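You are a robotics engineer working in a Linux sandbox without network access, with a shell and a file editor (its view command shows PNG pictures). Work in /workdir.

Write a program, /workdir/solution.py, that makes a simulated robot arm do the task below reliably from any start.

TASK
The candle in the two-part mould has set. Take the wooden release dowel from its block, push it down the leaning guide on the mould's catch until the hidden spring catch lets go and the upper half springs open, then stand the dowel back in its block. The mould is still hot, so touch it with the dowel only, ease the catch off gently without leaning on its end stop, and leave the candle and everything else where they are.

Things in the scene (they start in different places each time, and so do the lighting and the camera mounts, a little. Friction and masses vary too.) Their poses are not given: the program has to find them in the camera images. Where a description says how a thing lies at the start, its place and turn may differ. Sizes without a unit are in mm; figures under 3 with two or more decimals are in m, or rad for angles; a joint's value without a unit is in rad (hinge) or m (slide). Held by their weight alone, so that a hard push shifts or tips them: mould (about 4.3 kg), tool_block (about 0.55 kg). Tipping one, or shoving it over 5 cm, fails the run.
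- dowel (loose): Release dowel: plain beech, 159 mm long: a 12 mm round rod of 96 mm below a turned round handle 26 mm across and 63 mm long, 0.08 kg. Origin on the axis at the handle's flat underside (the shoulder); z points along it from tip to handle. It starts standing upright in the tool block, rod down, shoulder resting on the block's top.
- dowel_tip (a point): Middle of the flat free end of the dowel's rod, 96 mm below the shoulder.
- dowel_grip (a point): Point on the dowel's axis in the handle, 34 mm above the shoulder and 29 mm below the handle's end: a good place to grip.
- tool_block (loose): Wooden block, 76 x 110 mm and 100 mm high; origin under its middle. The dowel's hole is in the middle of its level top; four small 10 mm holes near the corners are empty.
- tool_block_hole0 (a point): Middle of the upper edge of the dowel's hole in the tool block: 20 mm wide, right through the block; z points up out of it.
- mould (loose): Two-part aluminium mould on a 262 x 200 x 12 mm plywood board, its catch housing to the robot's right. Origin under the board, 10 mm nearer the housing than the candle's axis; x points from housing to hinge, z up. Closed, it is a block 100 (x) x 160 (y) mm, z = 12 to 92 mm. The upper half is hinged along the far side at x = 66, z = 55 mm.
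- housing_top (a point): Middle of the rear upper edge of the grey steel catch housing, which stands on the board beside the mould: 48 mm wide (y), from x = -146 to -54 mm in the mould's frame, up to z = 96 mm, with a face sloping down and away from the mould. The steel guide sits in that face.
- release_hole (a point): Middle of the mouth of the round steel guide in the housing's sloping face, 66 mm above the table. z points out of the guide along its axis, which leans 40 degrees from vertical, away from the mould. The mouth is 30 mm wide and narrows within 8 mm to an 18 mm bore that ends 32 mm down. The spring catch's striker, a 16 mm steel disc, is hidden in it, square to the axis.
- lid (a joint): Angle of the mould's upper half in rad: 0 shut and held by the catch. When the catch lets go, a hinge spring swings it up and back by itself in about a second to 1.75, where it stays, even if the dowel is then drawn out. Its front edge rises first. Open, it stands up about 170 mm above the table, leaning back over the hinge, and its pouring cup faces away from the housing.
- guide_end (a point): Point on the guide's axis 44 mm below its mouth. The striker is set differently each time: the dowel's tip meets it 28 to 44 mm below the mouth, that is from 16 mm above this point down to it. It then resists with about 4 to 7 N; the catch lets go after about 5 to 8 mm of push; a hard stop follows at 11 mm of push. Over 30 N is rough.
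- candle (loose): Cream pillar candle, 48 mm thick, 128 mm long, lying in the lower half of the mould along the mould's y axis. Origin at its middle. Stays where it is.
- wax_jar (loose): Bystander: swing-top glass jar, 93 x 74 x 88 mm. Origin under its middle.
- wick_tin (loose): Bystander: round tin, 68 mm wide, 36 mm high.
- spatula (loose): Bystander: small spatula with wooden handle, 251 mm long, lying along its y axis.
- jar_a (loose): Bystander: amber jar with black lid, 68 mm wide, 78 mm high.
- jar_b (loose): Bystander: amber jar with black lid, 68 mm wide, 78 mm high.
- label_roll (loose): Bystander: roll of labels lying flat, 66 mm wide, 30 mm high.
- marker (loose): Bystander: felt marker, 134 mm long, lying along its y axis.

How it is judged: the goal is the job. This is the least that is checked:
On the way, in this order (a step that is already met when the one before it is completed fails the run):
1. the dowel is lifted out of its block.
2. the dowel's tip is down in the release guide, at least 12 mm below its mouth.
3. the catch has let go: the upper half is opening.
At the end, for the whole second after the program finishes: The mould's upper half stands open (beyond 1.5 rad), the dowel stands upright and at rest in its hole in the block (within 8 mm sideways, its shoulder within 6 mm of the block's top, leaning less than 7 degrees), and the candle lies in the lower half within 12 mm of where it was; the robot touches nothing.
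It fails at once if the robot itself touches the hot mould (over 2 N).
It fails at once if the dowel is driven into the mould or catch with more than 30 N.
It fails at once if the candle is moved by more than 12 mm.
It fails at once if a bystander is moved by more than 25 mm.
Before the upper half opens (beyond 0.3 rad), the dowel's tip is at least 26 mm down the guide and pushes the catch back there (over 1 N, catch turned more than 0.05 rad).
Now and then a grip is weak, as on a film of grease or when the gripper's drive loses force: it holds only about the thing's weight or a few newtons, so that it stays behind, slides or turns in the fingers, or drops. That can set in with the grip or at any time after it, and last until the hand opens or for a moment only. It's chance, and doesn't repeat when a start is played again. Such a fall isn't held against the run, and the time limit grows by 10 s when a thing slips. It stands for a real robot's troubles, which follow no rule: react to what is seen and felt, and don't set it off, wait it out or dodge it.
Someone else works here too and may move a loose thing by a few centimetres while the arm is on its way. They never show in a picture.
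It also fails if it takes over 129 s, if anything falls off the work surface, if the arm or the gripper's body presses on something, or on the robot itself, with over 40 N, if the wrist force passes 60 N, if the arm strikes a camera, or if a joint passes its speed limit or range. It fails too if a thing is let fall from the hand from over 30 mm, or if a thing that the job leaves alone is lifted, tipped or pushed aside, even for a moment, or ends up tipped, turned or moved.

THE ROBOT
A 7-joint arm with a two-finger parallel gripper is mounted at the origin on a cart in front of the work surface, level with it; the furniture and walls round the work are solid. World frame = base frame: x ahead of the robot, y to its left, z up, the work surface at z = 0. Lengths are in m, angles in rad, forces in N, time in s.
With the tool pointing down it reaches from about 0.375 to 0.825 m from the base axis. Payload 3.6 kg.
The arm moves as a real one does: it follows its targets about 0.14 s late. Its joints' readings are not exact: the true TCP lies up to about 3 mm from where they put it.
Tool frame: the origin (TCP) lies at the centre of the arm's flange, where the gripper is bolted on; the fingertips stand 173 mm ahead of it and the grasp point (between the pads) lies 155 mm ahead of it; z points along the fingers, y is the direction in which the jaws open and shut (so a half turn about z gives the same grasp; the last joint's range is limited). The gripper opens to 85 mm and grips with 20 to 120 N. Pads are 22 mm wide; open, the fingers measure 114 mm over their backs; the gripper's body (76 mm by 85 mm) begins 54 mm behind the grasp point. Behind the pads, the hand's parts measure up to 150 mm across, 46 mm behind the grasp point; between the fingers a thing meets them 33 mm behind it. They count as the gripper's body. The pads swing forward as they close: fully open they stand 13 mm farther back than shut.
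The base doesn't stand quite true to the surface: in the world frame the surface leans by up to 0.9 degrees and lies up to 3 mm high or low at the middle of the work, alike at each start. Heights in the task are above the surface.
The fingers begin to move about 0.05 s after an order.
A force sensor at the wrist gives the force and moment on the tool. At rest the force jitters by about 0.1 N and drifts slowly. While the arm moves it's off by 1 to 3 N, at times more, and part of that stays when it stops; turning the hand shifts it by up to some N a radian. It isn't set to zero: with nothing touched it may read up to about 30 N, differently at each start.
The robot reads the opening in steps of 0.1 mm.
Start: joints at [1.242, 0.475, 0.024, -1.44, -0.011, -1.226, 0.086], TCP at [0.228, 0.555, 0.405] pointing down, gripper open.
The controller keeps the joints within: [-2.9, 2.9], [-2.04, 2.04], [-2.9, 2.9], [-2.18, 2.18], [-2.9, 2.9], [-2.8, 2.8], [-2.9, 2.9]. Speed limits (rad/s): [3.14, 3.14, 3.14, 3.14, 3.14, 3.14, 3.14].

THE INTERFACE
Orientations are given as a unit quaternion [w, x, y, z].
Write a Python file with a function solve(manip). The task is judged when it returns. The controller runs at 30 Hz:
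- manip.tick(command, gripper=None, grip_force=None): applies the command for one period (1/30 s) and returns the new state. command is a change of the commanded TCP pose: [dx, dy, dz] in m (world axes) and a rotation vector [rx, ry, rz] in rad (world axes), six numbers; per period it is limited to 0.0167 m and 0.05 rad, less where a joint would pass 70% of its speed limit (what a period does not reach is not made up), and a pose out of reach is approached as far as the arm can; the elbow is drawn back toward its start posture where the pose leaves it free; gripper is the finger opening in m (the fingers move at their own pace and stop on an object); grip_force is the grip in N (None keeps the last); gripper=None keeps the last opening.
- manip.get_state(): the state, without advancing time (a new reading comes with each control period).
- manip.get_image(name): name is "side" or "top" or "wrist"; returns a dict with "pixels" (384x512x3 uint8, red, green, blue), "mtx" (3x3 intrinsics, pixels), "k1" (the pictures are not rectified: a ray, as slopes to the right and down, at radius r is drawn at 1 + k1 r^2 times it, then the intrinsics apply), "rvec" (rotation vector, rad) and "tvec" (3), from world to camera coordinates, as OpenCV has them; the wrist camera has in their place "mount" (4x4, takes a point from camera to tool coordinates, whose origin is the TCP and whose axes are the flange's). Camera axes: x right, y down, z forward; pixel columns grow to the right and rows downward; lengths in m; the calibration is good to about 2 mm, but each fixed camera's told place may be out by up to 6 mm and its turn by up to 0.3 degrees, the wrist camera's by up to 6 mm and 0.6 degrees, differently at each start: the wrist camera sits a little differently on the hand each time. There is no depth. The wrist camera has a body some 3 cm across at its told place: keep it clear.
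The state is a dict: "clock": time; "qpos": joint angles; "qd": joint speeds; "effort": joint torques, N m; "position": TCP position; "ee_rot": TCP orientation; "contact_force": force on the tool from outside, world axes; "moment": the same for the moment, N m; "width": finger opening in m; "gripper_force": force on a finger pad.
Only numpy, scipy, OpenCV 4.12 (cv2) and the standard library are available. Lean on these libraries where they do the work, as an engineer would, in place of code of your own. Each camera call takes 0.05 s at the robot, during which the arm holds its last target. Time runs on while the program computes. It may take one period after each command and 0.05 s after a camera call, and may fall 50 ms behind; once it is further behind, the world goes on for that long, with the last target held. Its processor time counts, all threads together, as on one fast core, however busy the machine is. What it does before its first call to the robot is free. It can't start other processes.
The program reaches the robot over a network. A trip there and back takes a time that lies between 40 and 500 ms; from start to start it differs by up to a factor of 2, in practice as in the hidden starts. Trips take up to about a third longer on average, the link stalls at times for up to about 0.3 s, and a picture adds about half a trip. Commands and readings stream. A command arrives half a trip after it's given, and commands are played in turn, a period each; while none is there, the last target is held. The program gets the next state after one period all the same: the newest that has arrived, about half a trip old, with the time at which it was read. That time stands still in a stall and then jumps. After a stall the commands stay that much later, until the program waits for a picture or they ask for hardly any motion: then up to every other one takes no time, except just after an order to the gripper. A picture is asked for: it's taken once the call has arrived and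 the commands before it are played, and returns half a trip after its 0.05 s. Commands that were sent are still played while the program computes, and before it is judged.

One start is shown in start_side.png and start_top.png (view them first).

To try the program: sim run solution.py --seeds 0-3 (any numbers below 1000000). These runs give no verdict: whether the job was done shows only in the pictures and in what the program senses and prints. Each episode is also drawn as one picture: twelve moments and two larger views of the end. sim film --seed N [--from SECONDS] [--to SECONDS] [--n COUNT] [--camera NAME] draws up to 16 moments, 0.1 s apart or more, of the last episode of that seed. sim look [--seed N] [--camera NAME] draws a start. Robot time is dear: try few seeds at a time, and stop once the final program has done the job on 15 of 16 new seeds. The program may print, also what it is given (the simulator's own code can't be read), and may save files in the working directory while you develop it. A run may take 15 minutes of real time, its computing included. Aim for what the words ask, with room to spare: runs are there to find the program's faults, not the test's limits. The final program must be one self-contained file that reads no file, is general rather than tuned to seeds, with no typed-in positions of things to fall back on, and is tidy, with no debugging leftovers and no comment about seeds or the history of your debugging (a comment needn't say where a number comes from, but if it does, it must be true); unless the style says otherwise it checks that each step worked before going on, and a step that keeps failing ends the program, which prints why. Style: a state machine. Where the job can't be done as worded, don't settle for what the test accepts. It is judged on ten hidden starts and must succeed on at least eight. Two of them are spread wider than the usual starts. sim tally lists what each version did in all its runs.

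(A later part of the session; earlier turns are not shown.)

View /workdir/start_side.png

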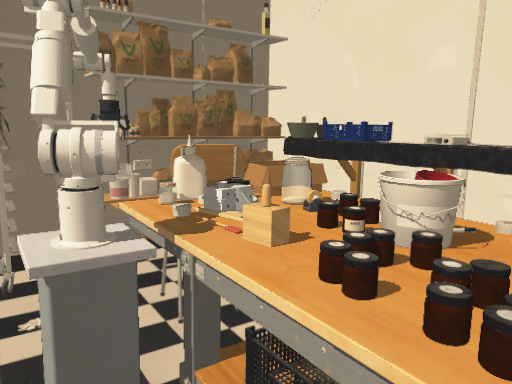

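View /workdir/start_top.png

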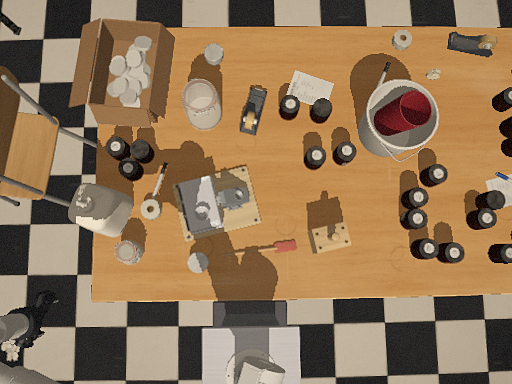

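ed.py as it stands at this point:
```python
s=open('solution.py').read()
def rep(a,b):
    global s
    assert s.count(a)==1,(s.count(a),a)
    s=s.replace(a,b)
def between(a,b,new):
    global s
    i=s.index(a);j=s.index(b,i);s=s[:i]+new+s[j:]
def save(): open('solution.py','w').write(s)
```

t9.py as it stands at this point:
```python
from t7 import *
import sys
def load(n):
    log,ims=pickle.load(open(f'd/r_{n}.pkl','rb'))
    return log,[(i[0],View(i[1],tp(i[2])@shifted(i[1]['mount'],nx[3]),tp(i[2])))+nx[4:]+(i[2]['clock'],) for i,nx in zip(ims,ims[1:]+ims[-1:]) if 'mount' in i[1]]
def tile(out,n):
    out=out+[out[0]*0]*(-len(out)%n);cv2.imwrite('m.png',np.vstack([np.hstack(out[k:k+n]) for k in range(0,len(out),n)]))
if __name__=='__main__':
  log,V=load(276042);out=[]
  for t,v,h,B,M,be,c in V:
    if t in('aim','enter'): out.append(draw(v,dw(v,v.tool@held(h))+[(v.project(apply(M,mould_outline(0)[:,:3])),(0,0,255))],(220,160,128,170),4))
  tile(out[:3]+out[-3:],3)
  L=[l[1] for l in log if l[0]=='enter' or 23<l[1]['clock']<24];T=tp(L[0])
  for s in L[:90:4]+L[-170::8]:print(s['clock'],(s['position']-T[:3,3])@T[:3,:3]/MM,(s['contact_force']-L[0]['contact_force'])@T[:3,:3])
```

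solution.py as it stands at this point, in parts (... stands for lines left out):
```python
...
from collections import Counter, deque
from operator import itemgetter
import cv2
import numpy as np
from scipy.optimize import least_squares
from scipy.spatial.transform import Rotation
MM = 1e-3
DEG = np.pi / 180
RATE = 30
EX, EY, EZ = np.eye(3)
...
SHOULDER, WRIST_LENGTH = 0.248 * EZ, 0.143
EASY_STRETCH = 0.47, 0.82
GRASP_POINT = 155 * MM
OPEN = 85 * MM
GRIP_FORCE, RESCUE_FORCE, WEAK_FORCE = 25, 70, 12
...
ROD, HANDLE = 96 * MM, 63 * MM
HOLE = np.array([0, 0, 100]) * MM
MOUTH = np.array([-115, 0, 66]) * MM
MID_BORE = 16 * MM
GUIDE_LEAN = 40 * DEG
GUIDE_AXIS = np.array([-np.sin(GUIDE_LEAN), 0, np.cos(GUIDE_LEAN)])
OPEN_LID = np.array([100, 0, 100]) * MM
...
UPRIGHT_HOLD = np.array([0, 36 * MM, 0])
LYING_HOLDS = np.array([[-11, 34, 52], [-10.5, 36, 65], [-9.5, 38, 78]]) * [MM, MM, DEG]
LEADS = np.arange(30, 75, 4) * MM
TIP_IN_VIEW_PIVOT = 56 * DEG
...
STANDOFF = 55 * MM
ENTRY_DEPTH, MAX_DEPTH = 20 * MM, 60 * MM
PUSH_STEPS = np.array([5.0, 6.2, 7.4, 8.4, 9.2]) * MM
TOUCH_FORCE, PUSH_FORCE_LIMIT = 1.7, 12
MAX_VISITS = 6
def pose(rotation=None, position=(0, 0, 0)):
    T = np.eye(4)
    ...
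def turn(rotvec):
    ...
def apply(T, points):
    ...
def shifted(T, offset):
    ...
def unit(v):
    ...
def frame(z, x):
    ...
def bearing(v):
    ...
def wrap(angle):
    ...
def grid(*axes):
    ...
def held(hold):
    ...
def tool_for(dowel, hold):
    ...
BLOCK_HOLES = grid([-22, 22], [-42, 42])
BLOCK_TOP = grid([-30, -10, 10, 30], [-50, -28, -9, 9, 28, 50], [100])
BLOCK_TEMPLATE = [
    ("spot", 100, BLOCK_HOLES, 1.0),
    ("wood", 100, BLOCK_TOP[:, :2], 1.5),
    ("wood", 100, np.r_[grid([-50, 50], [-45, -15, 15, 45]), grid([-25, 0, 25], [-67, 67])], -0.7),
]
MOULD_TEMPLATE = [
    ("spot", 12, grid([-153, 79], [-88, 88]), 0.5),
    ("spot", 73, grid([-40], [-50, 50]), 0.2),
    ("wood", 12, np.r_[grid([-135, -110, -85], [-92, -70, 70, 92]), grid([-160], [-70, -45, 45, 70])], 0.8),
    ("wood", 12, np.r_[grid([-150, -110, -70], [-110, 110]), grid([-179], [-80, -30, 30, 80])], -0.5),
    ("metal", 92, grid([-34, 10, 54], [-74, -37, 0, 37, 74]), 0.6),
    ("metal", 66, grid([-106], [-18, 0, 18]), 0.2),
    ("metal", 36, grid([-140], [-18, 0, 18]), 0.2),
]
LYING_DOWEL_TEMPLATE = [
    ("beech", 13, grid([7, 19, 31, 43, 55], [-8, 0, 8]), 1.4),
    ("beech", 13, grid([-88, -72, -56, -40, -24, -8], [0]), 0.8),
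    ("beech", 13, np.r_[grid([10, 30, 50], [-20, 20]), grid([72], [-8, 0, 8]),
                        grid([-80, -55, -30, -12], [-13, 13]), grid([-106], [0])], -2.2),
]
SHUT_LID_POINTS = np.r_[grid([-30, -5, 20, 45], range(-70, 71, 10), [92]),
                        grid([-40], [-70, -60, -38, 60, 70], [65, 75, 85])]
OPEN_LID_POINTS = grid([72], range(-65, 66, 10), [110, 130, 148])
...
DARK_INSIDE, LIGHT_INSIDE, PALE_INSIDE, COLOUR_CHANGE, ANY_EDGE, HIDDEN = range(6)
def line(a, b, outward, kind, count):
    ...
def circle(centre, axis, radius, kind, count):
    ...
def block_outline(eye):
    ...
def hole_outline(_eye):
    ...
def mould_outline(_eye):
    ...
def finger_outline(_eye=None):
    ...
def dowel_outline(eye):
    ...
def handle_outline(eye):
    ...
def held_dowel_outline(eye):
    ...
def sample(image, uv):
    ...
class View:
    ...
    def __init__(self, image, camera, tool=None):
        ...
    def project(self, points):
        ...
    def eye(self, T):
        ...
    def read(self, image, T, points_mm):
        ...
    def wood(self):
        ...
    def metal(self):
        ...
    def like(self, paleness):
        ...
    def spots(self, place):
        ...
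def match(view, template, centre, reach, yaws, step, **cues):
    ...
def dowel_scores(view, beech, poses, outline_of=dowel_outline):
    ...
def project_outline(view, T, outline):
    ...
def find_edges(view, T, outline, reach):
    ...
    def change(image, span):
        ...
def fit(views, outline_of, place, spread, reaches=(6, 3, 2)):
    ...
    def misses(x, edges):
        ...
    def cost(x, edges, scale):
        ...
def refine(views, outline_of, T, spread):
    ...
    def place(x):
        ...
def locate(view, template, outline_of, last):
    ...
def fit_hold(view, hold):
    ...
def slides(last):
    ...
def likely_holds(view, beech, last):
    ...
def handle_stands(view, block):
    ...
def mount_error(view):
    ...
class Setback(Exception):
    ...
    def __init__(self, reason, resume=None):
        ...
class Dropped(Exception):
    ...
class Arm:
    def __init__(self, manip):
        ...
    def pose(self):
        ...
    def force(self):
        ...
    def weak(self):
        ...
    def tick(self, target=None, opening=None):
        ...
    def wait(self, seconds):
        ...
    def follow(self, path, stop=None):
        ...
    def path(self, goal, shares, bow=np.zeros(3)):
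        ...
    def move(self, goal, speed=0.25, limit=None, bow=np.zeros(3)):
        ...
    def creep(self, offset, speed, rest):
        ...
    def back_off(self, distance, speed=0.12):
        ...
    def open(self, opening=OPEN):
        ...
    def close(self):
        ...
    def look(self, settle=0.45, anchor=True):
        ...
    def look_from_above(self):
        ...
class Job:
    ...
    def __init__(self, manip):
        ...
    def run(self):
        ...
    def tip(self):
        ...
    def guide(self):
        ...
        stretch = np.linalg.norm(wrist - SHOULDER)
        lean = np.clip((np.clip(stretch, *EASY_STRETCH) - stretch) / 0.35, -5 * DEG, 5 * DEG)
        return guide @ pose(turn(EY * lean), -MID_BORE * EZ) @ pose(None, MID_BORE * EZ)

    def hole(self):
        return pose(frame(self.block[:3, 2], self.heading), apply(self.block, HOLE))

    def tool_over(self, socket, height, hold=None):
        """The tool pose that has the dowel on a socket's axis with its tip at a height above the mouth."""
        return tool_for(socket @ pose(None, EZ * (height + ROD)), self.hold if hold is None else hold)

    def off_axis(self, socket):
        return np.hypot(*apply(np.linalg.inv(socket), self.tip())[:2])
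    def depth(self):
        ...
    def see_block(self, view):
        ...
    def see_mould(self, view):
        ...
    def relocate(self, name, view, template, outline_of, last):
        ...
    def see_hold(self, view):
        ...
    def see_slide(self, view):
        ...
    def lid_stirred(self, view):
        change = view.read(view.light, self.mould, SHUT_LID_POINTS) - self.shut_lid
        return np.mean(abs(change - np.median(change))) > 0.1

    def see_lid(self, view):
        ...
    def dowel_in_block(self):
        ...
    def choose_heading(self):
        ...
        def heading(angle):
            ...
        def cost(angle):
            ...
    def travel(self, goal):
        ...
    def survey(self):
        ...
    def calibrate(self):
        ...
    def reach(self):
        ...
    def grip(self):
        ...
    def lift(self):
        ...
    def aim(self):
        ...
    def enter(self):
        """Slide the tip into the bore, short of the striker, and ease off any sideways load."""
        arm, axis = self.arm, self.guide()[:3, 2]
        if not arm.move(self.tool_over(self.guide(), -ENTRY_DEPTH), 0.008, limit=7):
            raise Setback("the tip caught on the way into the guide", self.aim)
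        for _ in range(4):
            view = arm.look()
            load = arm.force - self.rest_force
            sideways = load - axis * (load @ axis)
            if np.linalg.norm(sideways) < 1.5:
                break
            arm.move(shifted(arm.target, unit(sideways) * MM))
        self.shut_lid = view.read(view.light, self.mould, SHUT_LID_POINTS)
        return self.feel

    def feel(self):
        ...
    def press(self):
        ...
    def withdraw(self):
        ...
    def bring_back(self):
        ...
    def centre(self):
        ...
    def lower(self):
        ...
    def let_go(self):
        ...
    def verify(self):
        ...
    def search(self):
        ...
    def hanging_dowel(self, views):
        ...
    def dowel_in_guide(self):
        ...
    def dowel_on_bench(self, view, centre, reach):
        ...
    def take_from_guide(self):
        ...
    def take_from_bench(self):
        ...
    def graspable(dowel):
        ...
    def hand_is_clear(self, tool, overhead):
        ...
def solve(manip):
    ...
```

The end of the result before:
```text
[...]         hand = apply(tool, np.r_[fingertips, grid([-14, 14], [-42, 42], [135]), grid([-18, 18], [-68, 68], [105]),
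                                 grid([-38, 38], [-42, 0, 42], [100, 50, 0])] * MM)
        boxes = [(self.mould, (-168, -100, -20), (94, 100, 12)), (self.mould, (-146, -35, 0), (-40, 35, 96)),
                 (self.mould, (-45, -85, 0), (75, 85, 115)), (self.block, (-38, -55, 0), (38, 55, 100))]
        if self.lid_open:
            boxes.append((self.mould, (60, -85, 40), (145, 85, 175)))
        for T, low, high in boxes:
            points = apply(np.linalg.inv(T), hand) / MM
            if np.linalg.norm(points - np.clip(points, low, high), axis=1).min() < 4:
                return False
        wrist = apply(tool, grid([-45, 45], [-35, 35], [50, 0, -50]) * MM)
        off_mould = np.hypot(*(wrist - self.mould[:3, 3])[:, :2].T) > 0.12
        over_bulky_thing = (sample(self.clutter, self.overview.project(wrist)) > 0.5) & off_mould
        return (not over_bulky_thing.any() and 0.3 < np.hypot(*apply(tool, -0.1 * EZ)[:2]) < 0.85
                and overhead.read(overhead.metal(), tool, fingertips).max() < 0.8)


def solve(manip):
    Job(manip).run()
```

```bash
cd /workdir; python3 - <<'E'
from ed import *
rep("def tool_over(self, socket, height, hold=None)","def tool_over(self, socket, height)")
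rep("self.hold if hold is None else hold","self.hold")
rep('''        self.shut_lid = view.read(view.light, self.mould, SHUT_LID_POINTS)
        return self.feel
''','''        if self.shut_lid is None:
            self.shut_lid = view.read(view.light, self.mould, SHUT_LID_POINTS)
        self.see_lid(view)
        return self.withdraw if self.lid_open else self.feel
''')
save()
from t9 import *
for f in glob.glob('d/r_*'):
    log,V=load(f[4:-4]);P=[x for x in V if x[0]=='press']
    if not P: continue
    e=[x for x in V if x[0]=='enter'][0];M=e[4];L=e[1].read(e[1].light,M,SHUT_LID_POINTS)
    st=[(lambda c:np.mean(abs(c-np.median(c))))(p[1].read(p[1].light,M,SHUT_LID_POINTS)-L) for p in P]
    v=P[-1][1];j=Job(types.SimpleNamespace(get_state=lambda:log[0][1]));sl=[]
    for t,w,h,*_ in V:
        if t in('lift','centre','lower'): j.hold=h;j.see_slide(w);sl.append((j.hold-h)[1]/MM)
    print(f,np.array(st),np.percentile(v.read(v.pale,M,OPEN_LID_POINTS),[0,50]),e[1].read(e[1].metal(),M,OPEN_LID_POINTS).mean().round(2),np.array(sl))
E
```

```text
d/r_614016.pkl [0.04 0.47 0.35 0.36] [0.81 0.82] 0.14 [0. 0. 0.]
d/r_800849.pkl [0.41 0.45 0.45] [0.91 0.91] 0.14 [0. 0.]
d/r_797529.pkl [0.04 0.32 0.23 0.23] [0.95 0.97] 0.07 [0. 0. 0. 0.]
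d/r_197083.pkl [0.04 0.5  0.4  0.4 ] [0.94 0.95] 0.55 [0. 0.]
d/r_406435.pkl [0.19 0.34 0.33] [0.79 0.8 ] 0.0 [0. 0.]
d/r_484893.pkl [0.04 0.48 0.4  0.4 ] [0.81 0.84] 0.48 [0. 0. 0. 0.]
d/r_763666.pkl [0.04 0.5  0.42 0.42] [0.9  0.91] 0.33 [0. 0. 0.]
d/r_270440.pkl [0.04 0.59 0.49 0.47] [0.92 0.94] 0.27 [0. 0. 0. 0.]
d/r_991851.pkl [0.03 0.4  0.3  0.29] [0.83 0.85] 0.7 [0. 0. 0. 0.]
d/r_276042.pkl [0.36 0.51 0.5 ] [0.9  0.91] 0.35 [0. 0.]
d/r_619867.pkl [0.04 0.45 0.33 0.33] [1.03 1.04] 0.71 [0. 0. 0.]
d/r_597327.pkl [0.06 0.7  0.53 0.53] [0.92 0.94] 0.77 [0. 0. 0. 0.]
```

```bash
cd /workdir; sed -i 's/np.median(change))) > 0.1$/np.median(change))) > 0.13/' solution.py; grep -n "median(change" solution.py; sim run solution.py --seeds 200-203; sim run solution.py --seeds 204-207
```

```text
658:        return np.mean(abs(change - np.median(change))) > 0.13
seed 200: ran (63.44 s, 0.38 s of it while the program computed)
  peaks (forces smoothed over 0.04 s; joint_speed as a share of its limit): {'wrist_N': 7.67, 'joint_speed': 0.36}
  printed:
    Done: the mould is open and the dowel stands in its block.
seed 201: ran (73.32 s, 0.57 s of it while the program computed)
  peaks (forces smoothed over 0.04 s; joint_speed as a share of its limit): {'wrist_N': 12.64, 'joint_speed': 0.52}
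  printed:
    Done: the mould is open and the dowel stands in its block.
seed 202: ran (68.19 s, 0.47 s of it while the program computed)
  peaks (forces smoothed over 0.04 s; joint_speed as a share of its limit): {'wrist_N': 10.2, 'joint_speed': 0.5}
  printed:
    Done: the mould is open and the dowel stands in its block.
seed 203: ran (66.42 s, 0.28 s of it while the program computed)
  peaks (forces smoothed over 0.04 s; joint_speed as a share of its limit): {'wrist_N': 10.54, 'joint_speed': 0.54}
  printed:
    Done: the mould is open and the dowel stands in its block.
seed 200 drawn, picture: /workdir/pics/film_27_200.png
seed 201 drawn, picture: /workdir/pics/film_27_201.png
seed 202 drawn, picture: /workdir/pics/film_27_202.png
seed 203 drawn, picture: /workdir/pics/film_27_203.png
4 run
seed 204: ran (68.7 s, 0.42 s of it while the program computed)
  peaks (forces smoothed over 0.04 s; joint_speed as a share of its limit): {'wrist_N': 12.8, 'joint_speed': 0.54}
  printed:
    Done: the mould is open and the dowel stands in its block.
seed 205: ran (63.18 s, 0.62 s of it while the program computed)
  peaks (forces smoothed over 0.04 s; joint_speed as a share of its limit): {'wrist_N': 19.18, 'joint_speed': 0.48}
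  printed:
    Done: the mould is open and the dowel stands in its block.
seed 206: ran (65.82 s, 0.38 s of it while the program computed)
  peaks (forces smoothed over 0.04 s; joint_speed as a share of its limit): {'wrist_N': 8.65, 'joint_speed': 0.51}
  printed:
    Done: the mould is open and the dowel stands in its block.
seed 207: ran (61.88 s, 0.3 s of it while the program computed)
  peaks (forces smoothed over 0.04 s; joint_speed as a share of its limit): {'wrist_N': 6.94, 'joint_speed': 0.52}
  printed:
    Done: the mould is open and the dowel stands in its block.
seed 204 drawn, picture: /workdir/pics/film_31_204.png
seed 205 drawn, picture: /workdir/pics/film_31_205.png
seed 206 drawn, picture: /workdir/pics/film_31_206.png
seed 207 drawn, picture: /workdir/pics/film_31_207.png
4 run
```

```bash
cd /workdir; cat > ends.py <<'E'
import cv2,glob,sys,numpy as np
T=[]
for s in range(int(sys.argv[1]),int(sys.argv[1])+8):
    a=cv2.imread(glob.glob(f'pics/film_*_{s}.png')[0])[675:];a=cv2.resize(a,(960,360),interpolation=cv2.INTER_AREA);cv2.putText(a,str(s),(200,340),0,1,(255,255,255),2);T.append(a)
cv2.imwrite(f'ends{sys.argv[1]}.png',np.vstack([np.hstack(T[k:k+2]) for k in range(0,8,2)]))
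E
python3 ends.py 200; sim run solution.py --seeds 208-211; sim run solution.py --seeds 212-215; python3 ends.py 208
```

View /workdir/ends200.png

View /workdir/ends208.png

```text
seed 208: ran (73.14 s, 0.47 s of it while the program computed)
  peaks (forces smoothed over 0.04 s; joint_speed as a share of its limit): {'wrist_N': 7.21, 'joint_speed': 0.42}
  printed:
    grip: no firm grip on the handle
    grip: no firm grip on the handle
    Done: the mould is open and the dowel stands in its block.
seed 209: ran (62.28 s, 0.38 s of it while the program computed)
  peaks (forces smoothed over 0.04 s; joint_speed as a share of its limit): {'wrist_N': 8.43, 'joint_speed': 0.5}
  printed:
    Done: the mould is open and the dowel stands in its block.
seed 210: ran (86.92 s, 0.43 s of it while the program computed)
  peaks (forces smoothed over 0.04 s; joint_speed as a share of its limit): {'wrist_N': 10.66, 'joint_speed': 0.51}
  printed:
    grip: no firm grip on the handle
    grip: no firm grip on the handle
    Done: the mould is open and the dowel stands in its block.
seed 211: ran (61.52 s, 0.28 s of it while the program computed)
  peaks (forces smoothed over 0.04 s; joint_speed as a share of its limit): {'wrist_N': 9.8, 'joint_speed': 0.44}
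  printed:
    Done: the mould is open and the dowel stands in its block.
seed 208 drawn, picture: /workdir/pics/film_35_208.png
seed 209 drawn, picture: /workdir/pics/film_35_209.png
seed 210 drawn, picture: /workdir/pics/film_35_210.png
seed 211 drawn, picture: /workdir/pics/film_35_211.png
4 run
seed 212: ran (73.28 s, 0.42 s of it while the program computed)
  peaks (forces smoothed over 0.04 s; joint_speed as a share of its limit): {'wrist_N': 10.86, 'joint_speed': 0.55}
  printed:
    Done: the mould is open and the dowel stands in its block.
seed 213: ran (91.55 s, 0.3 s of it while the program computed)
  peaks (forces smoothed over 0.04 s; joint_speed as a share of its limit): {'wrist_N': 8.94, 'joint_speed': 0.4}
  printed:
    press: the catch did not let go
    Done: the mould is open and the dowel stands in its block.
seed 214: ran (69.86 s, 0.35 s of it while the program computed)
  peaks (forces smoothed over 0.04 s; joint_speed as a share of its limit): {'wrist_N': 7.43, 'joint_speed': 0.37}
  printed:
    grip: no firm grip on the handle
    Done: the mould is open and the dowel stands in its block.
seed 215: ran (61.16 s, 0.3 s of it while the program computed)
  peaks (forces smoothed over 0.04 s; joint_speed as a share of its limit): {'wrist_N': 7.81, 'joint_speed': 0.56}
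  printed:
    Done: the mould is open and the dowel stands in its block.
seed 212 drawn, picture: /workdir/pics/film_39_212.png
seed 213 drawn, picture: /workdir/pics/film_39_213.png
seed 214 drawn, picture: /workdir/pics/film_39_214.png
seed 215 drawn, picture: /workdir/pics/film_39_215.png
4 run
```

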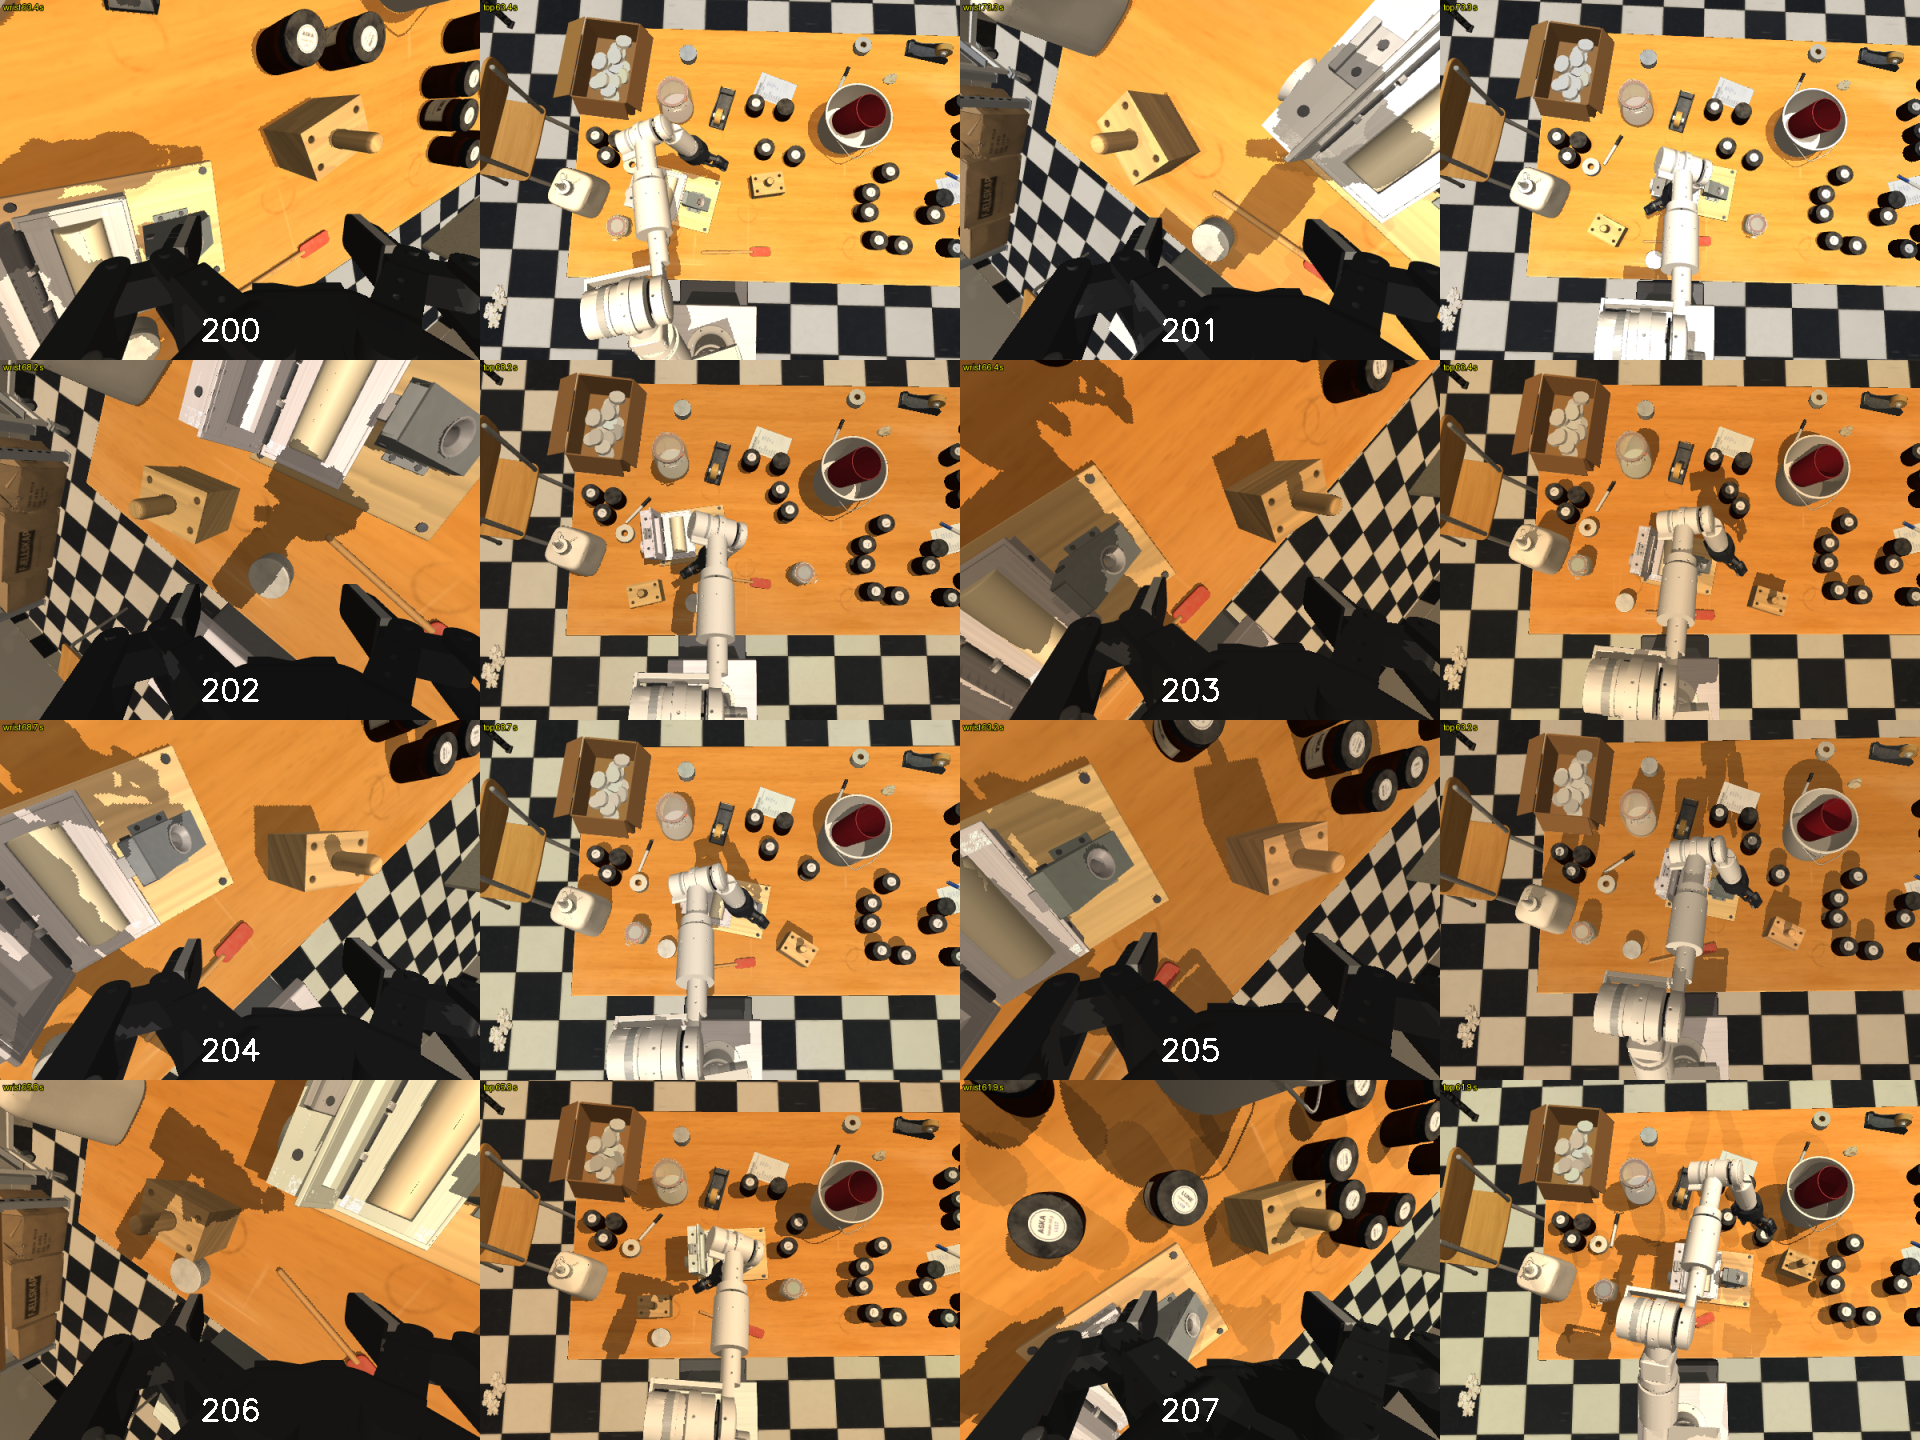

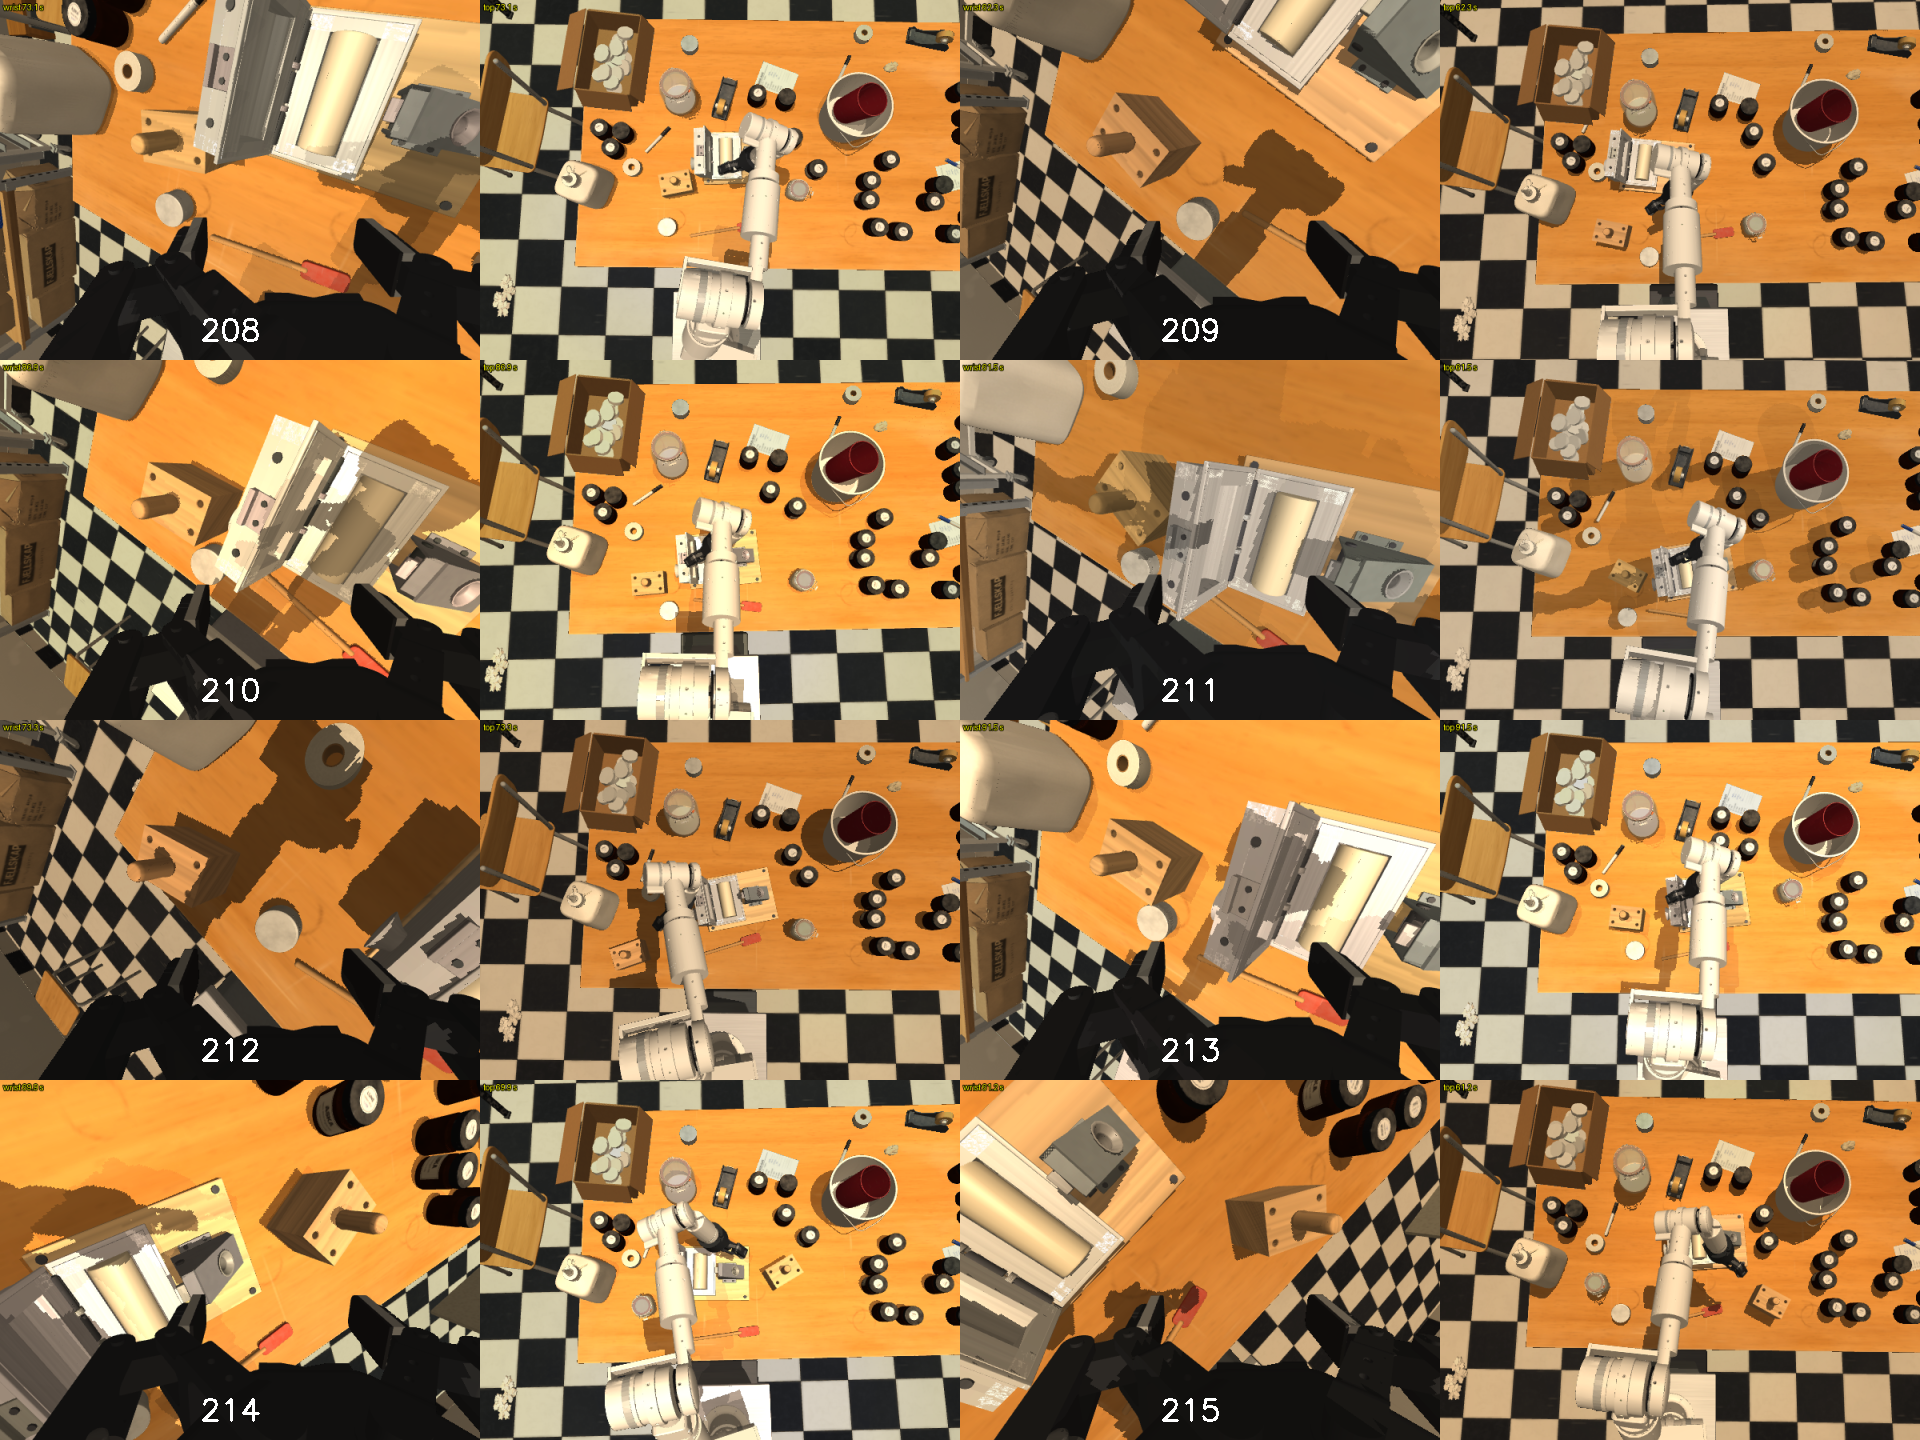

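```bash
cd /workdir; sim tally; grep -nE "open\(['\"]|pickle|seed|TODO" solution.py; f=$(sim film --seed 213 --from 22 --to 66 --n 12 --camera wrist | grep -o '/workdir/.*png'); cp $f m.png
```

View /workdir/m.png

```text
versions 1-4: 6 runs
version 5, p3a.py: 1 runs, on seeds 1; peak wrist force 8 N, highest fall 1 mm, largest shift of a thing to be left alone 0 mm
version 6, p3b.py: 1 runs, on seeds 7; peak wrist force 3 N, highest fall 0 mm, largest shift of a thing to be left alone 0 mm
version 7, dev.py: 3 runs, on seeds 0-2; peak wrist force 17 N, highest fall 0 mm, largest shift of a thing to be left alone 0 mm
version 8, dev.py: 1 runs, on seeds 5; peak wrist force 43 N, highest fall 69 mm, largest shift of a thing to be left alone 0 mm
version 9, dev.py: 1 runs, on seeds 6; peak wrist force 7 N, highest fall 5 mm, largest shift of a thing to be left alone 0 mm
version 10, dev.py: 1 runs, on seeds 7; peak wrist force 8 N, highest fall 90 mm, largest shift of a thing to be left alone 0 mm
version 11, dev.py: 1 runs, on seeds 8; peak wrist force 6 N, highest fall 155 mm, largest shift of a thing to be left alone 0 mm
version 12, dev.py: 1 runs, on seeds 8; peak wrist force 6 N, highest fall 155 mm, largest shift of a thing to be left alone 0 mm
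version 13, dev.py: 1 runs, on seeds 9; peak wrist force 10 N, highest fall 0 mm, largest shift of a thing to be left alone 0 mm
version 14, dev.py: 1 runs, on seeds 8; peak wrist force 18 N, highest fall 162 mm, largest shift of a thing to be left alone 0 mm
version 15, dev.py: 5 runs, on seeds 41,58,79,82,94; peak wrist force 14 N, highest fall 0 mm, largest shift of a thing to be left alone 0 mm
version 16, solution.py as it stands: 16 runs, on seeds 200-215; peak wrist force 19 N, highest fall 0 mm, largest shift of a thing to be left alone 0 mm
```

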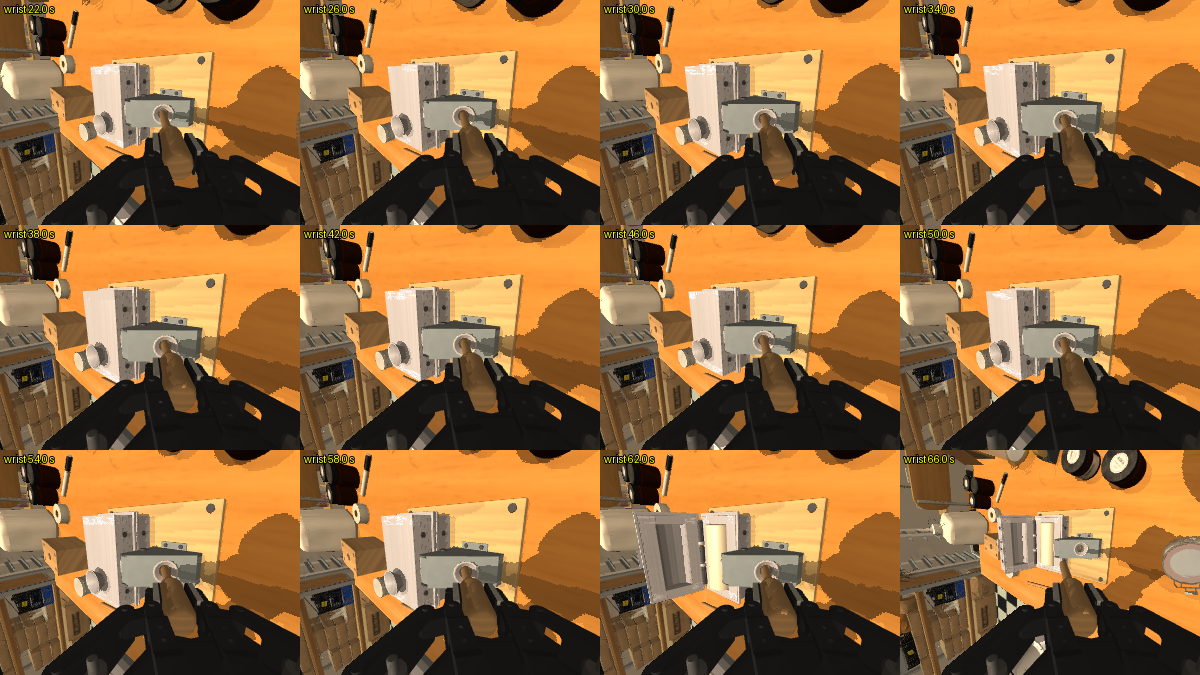

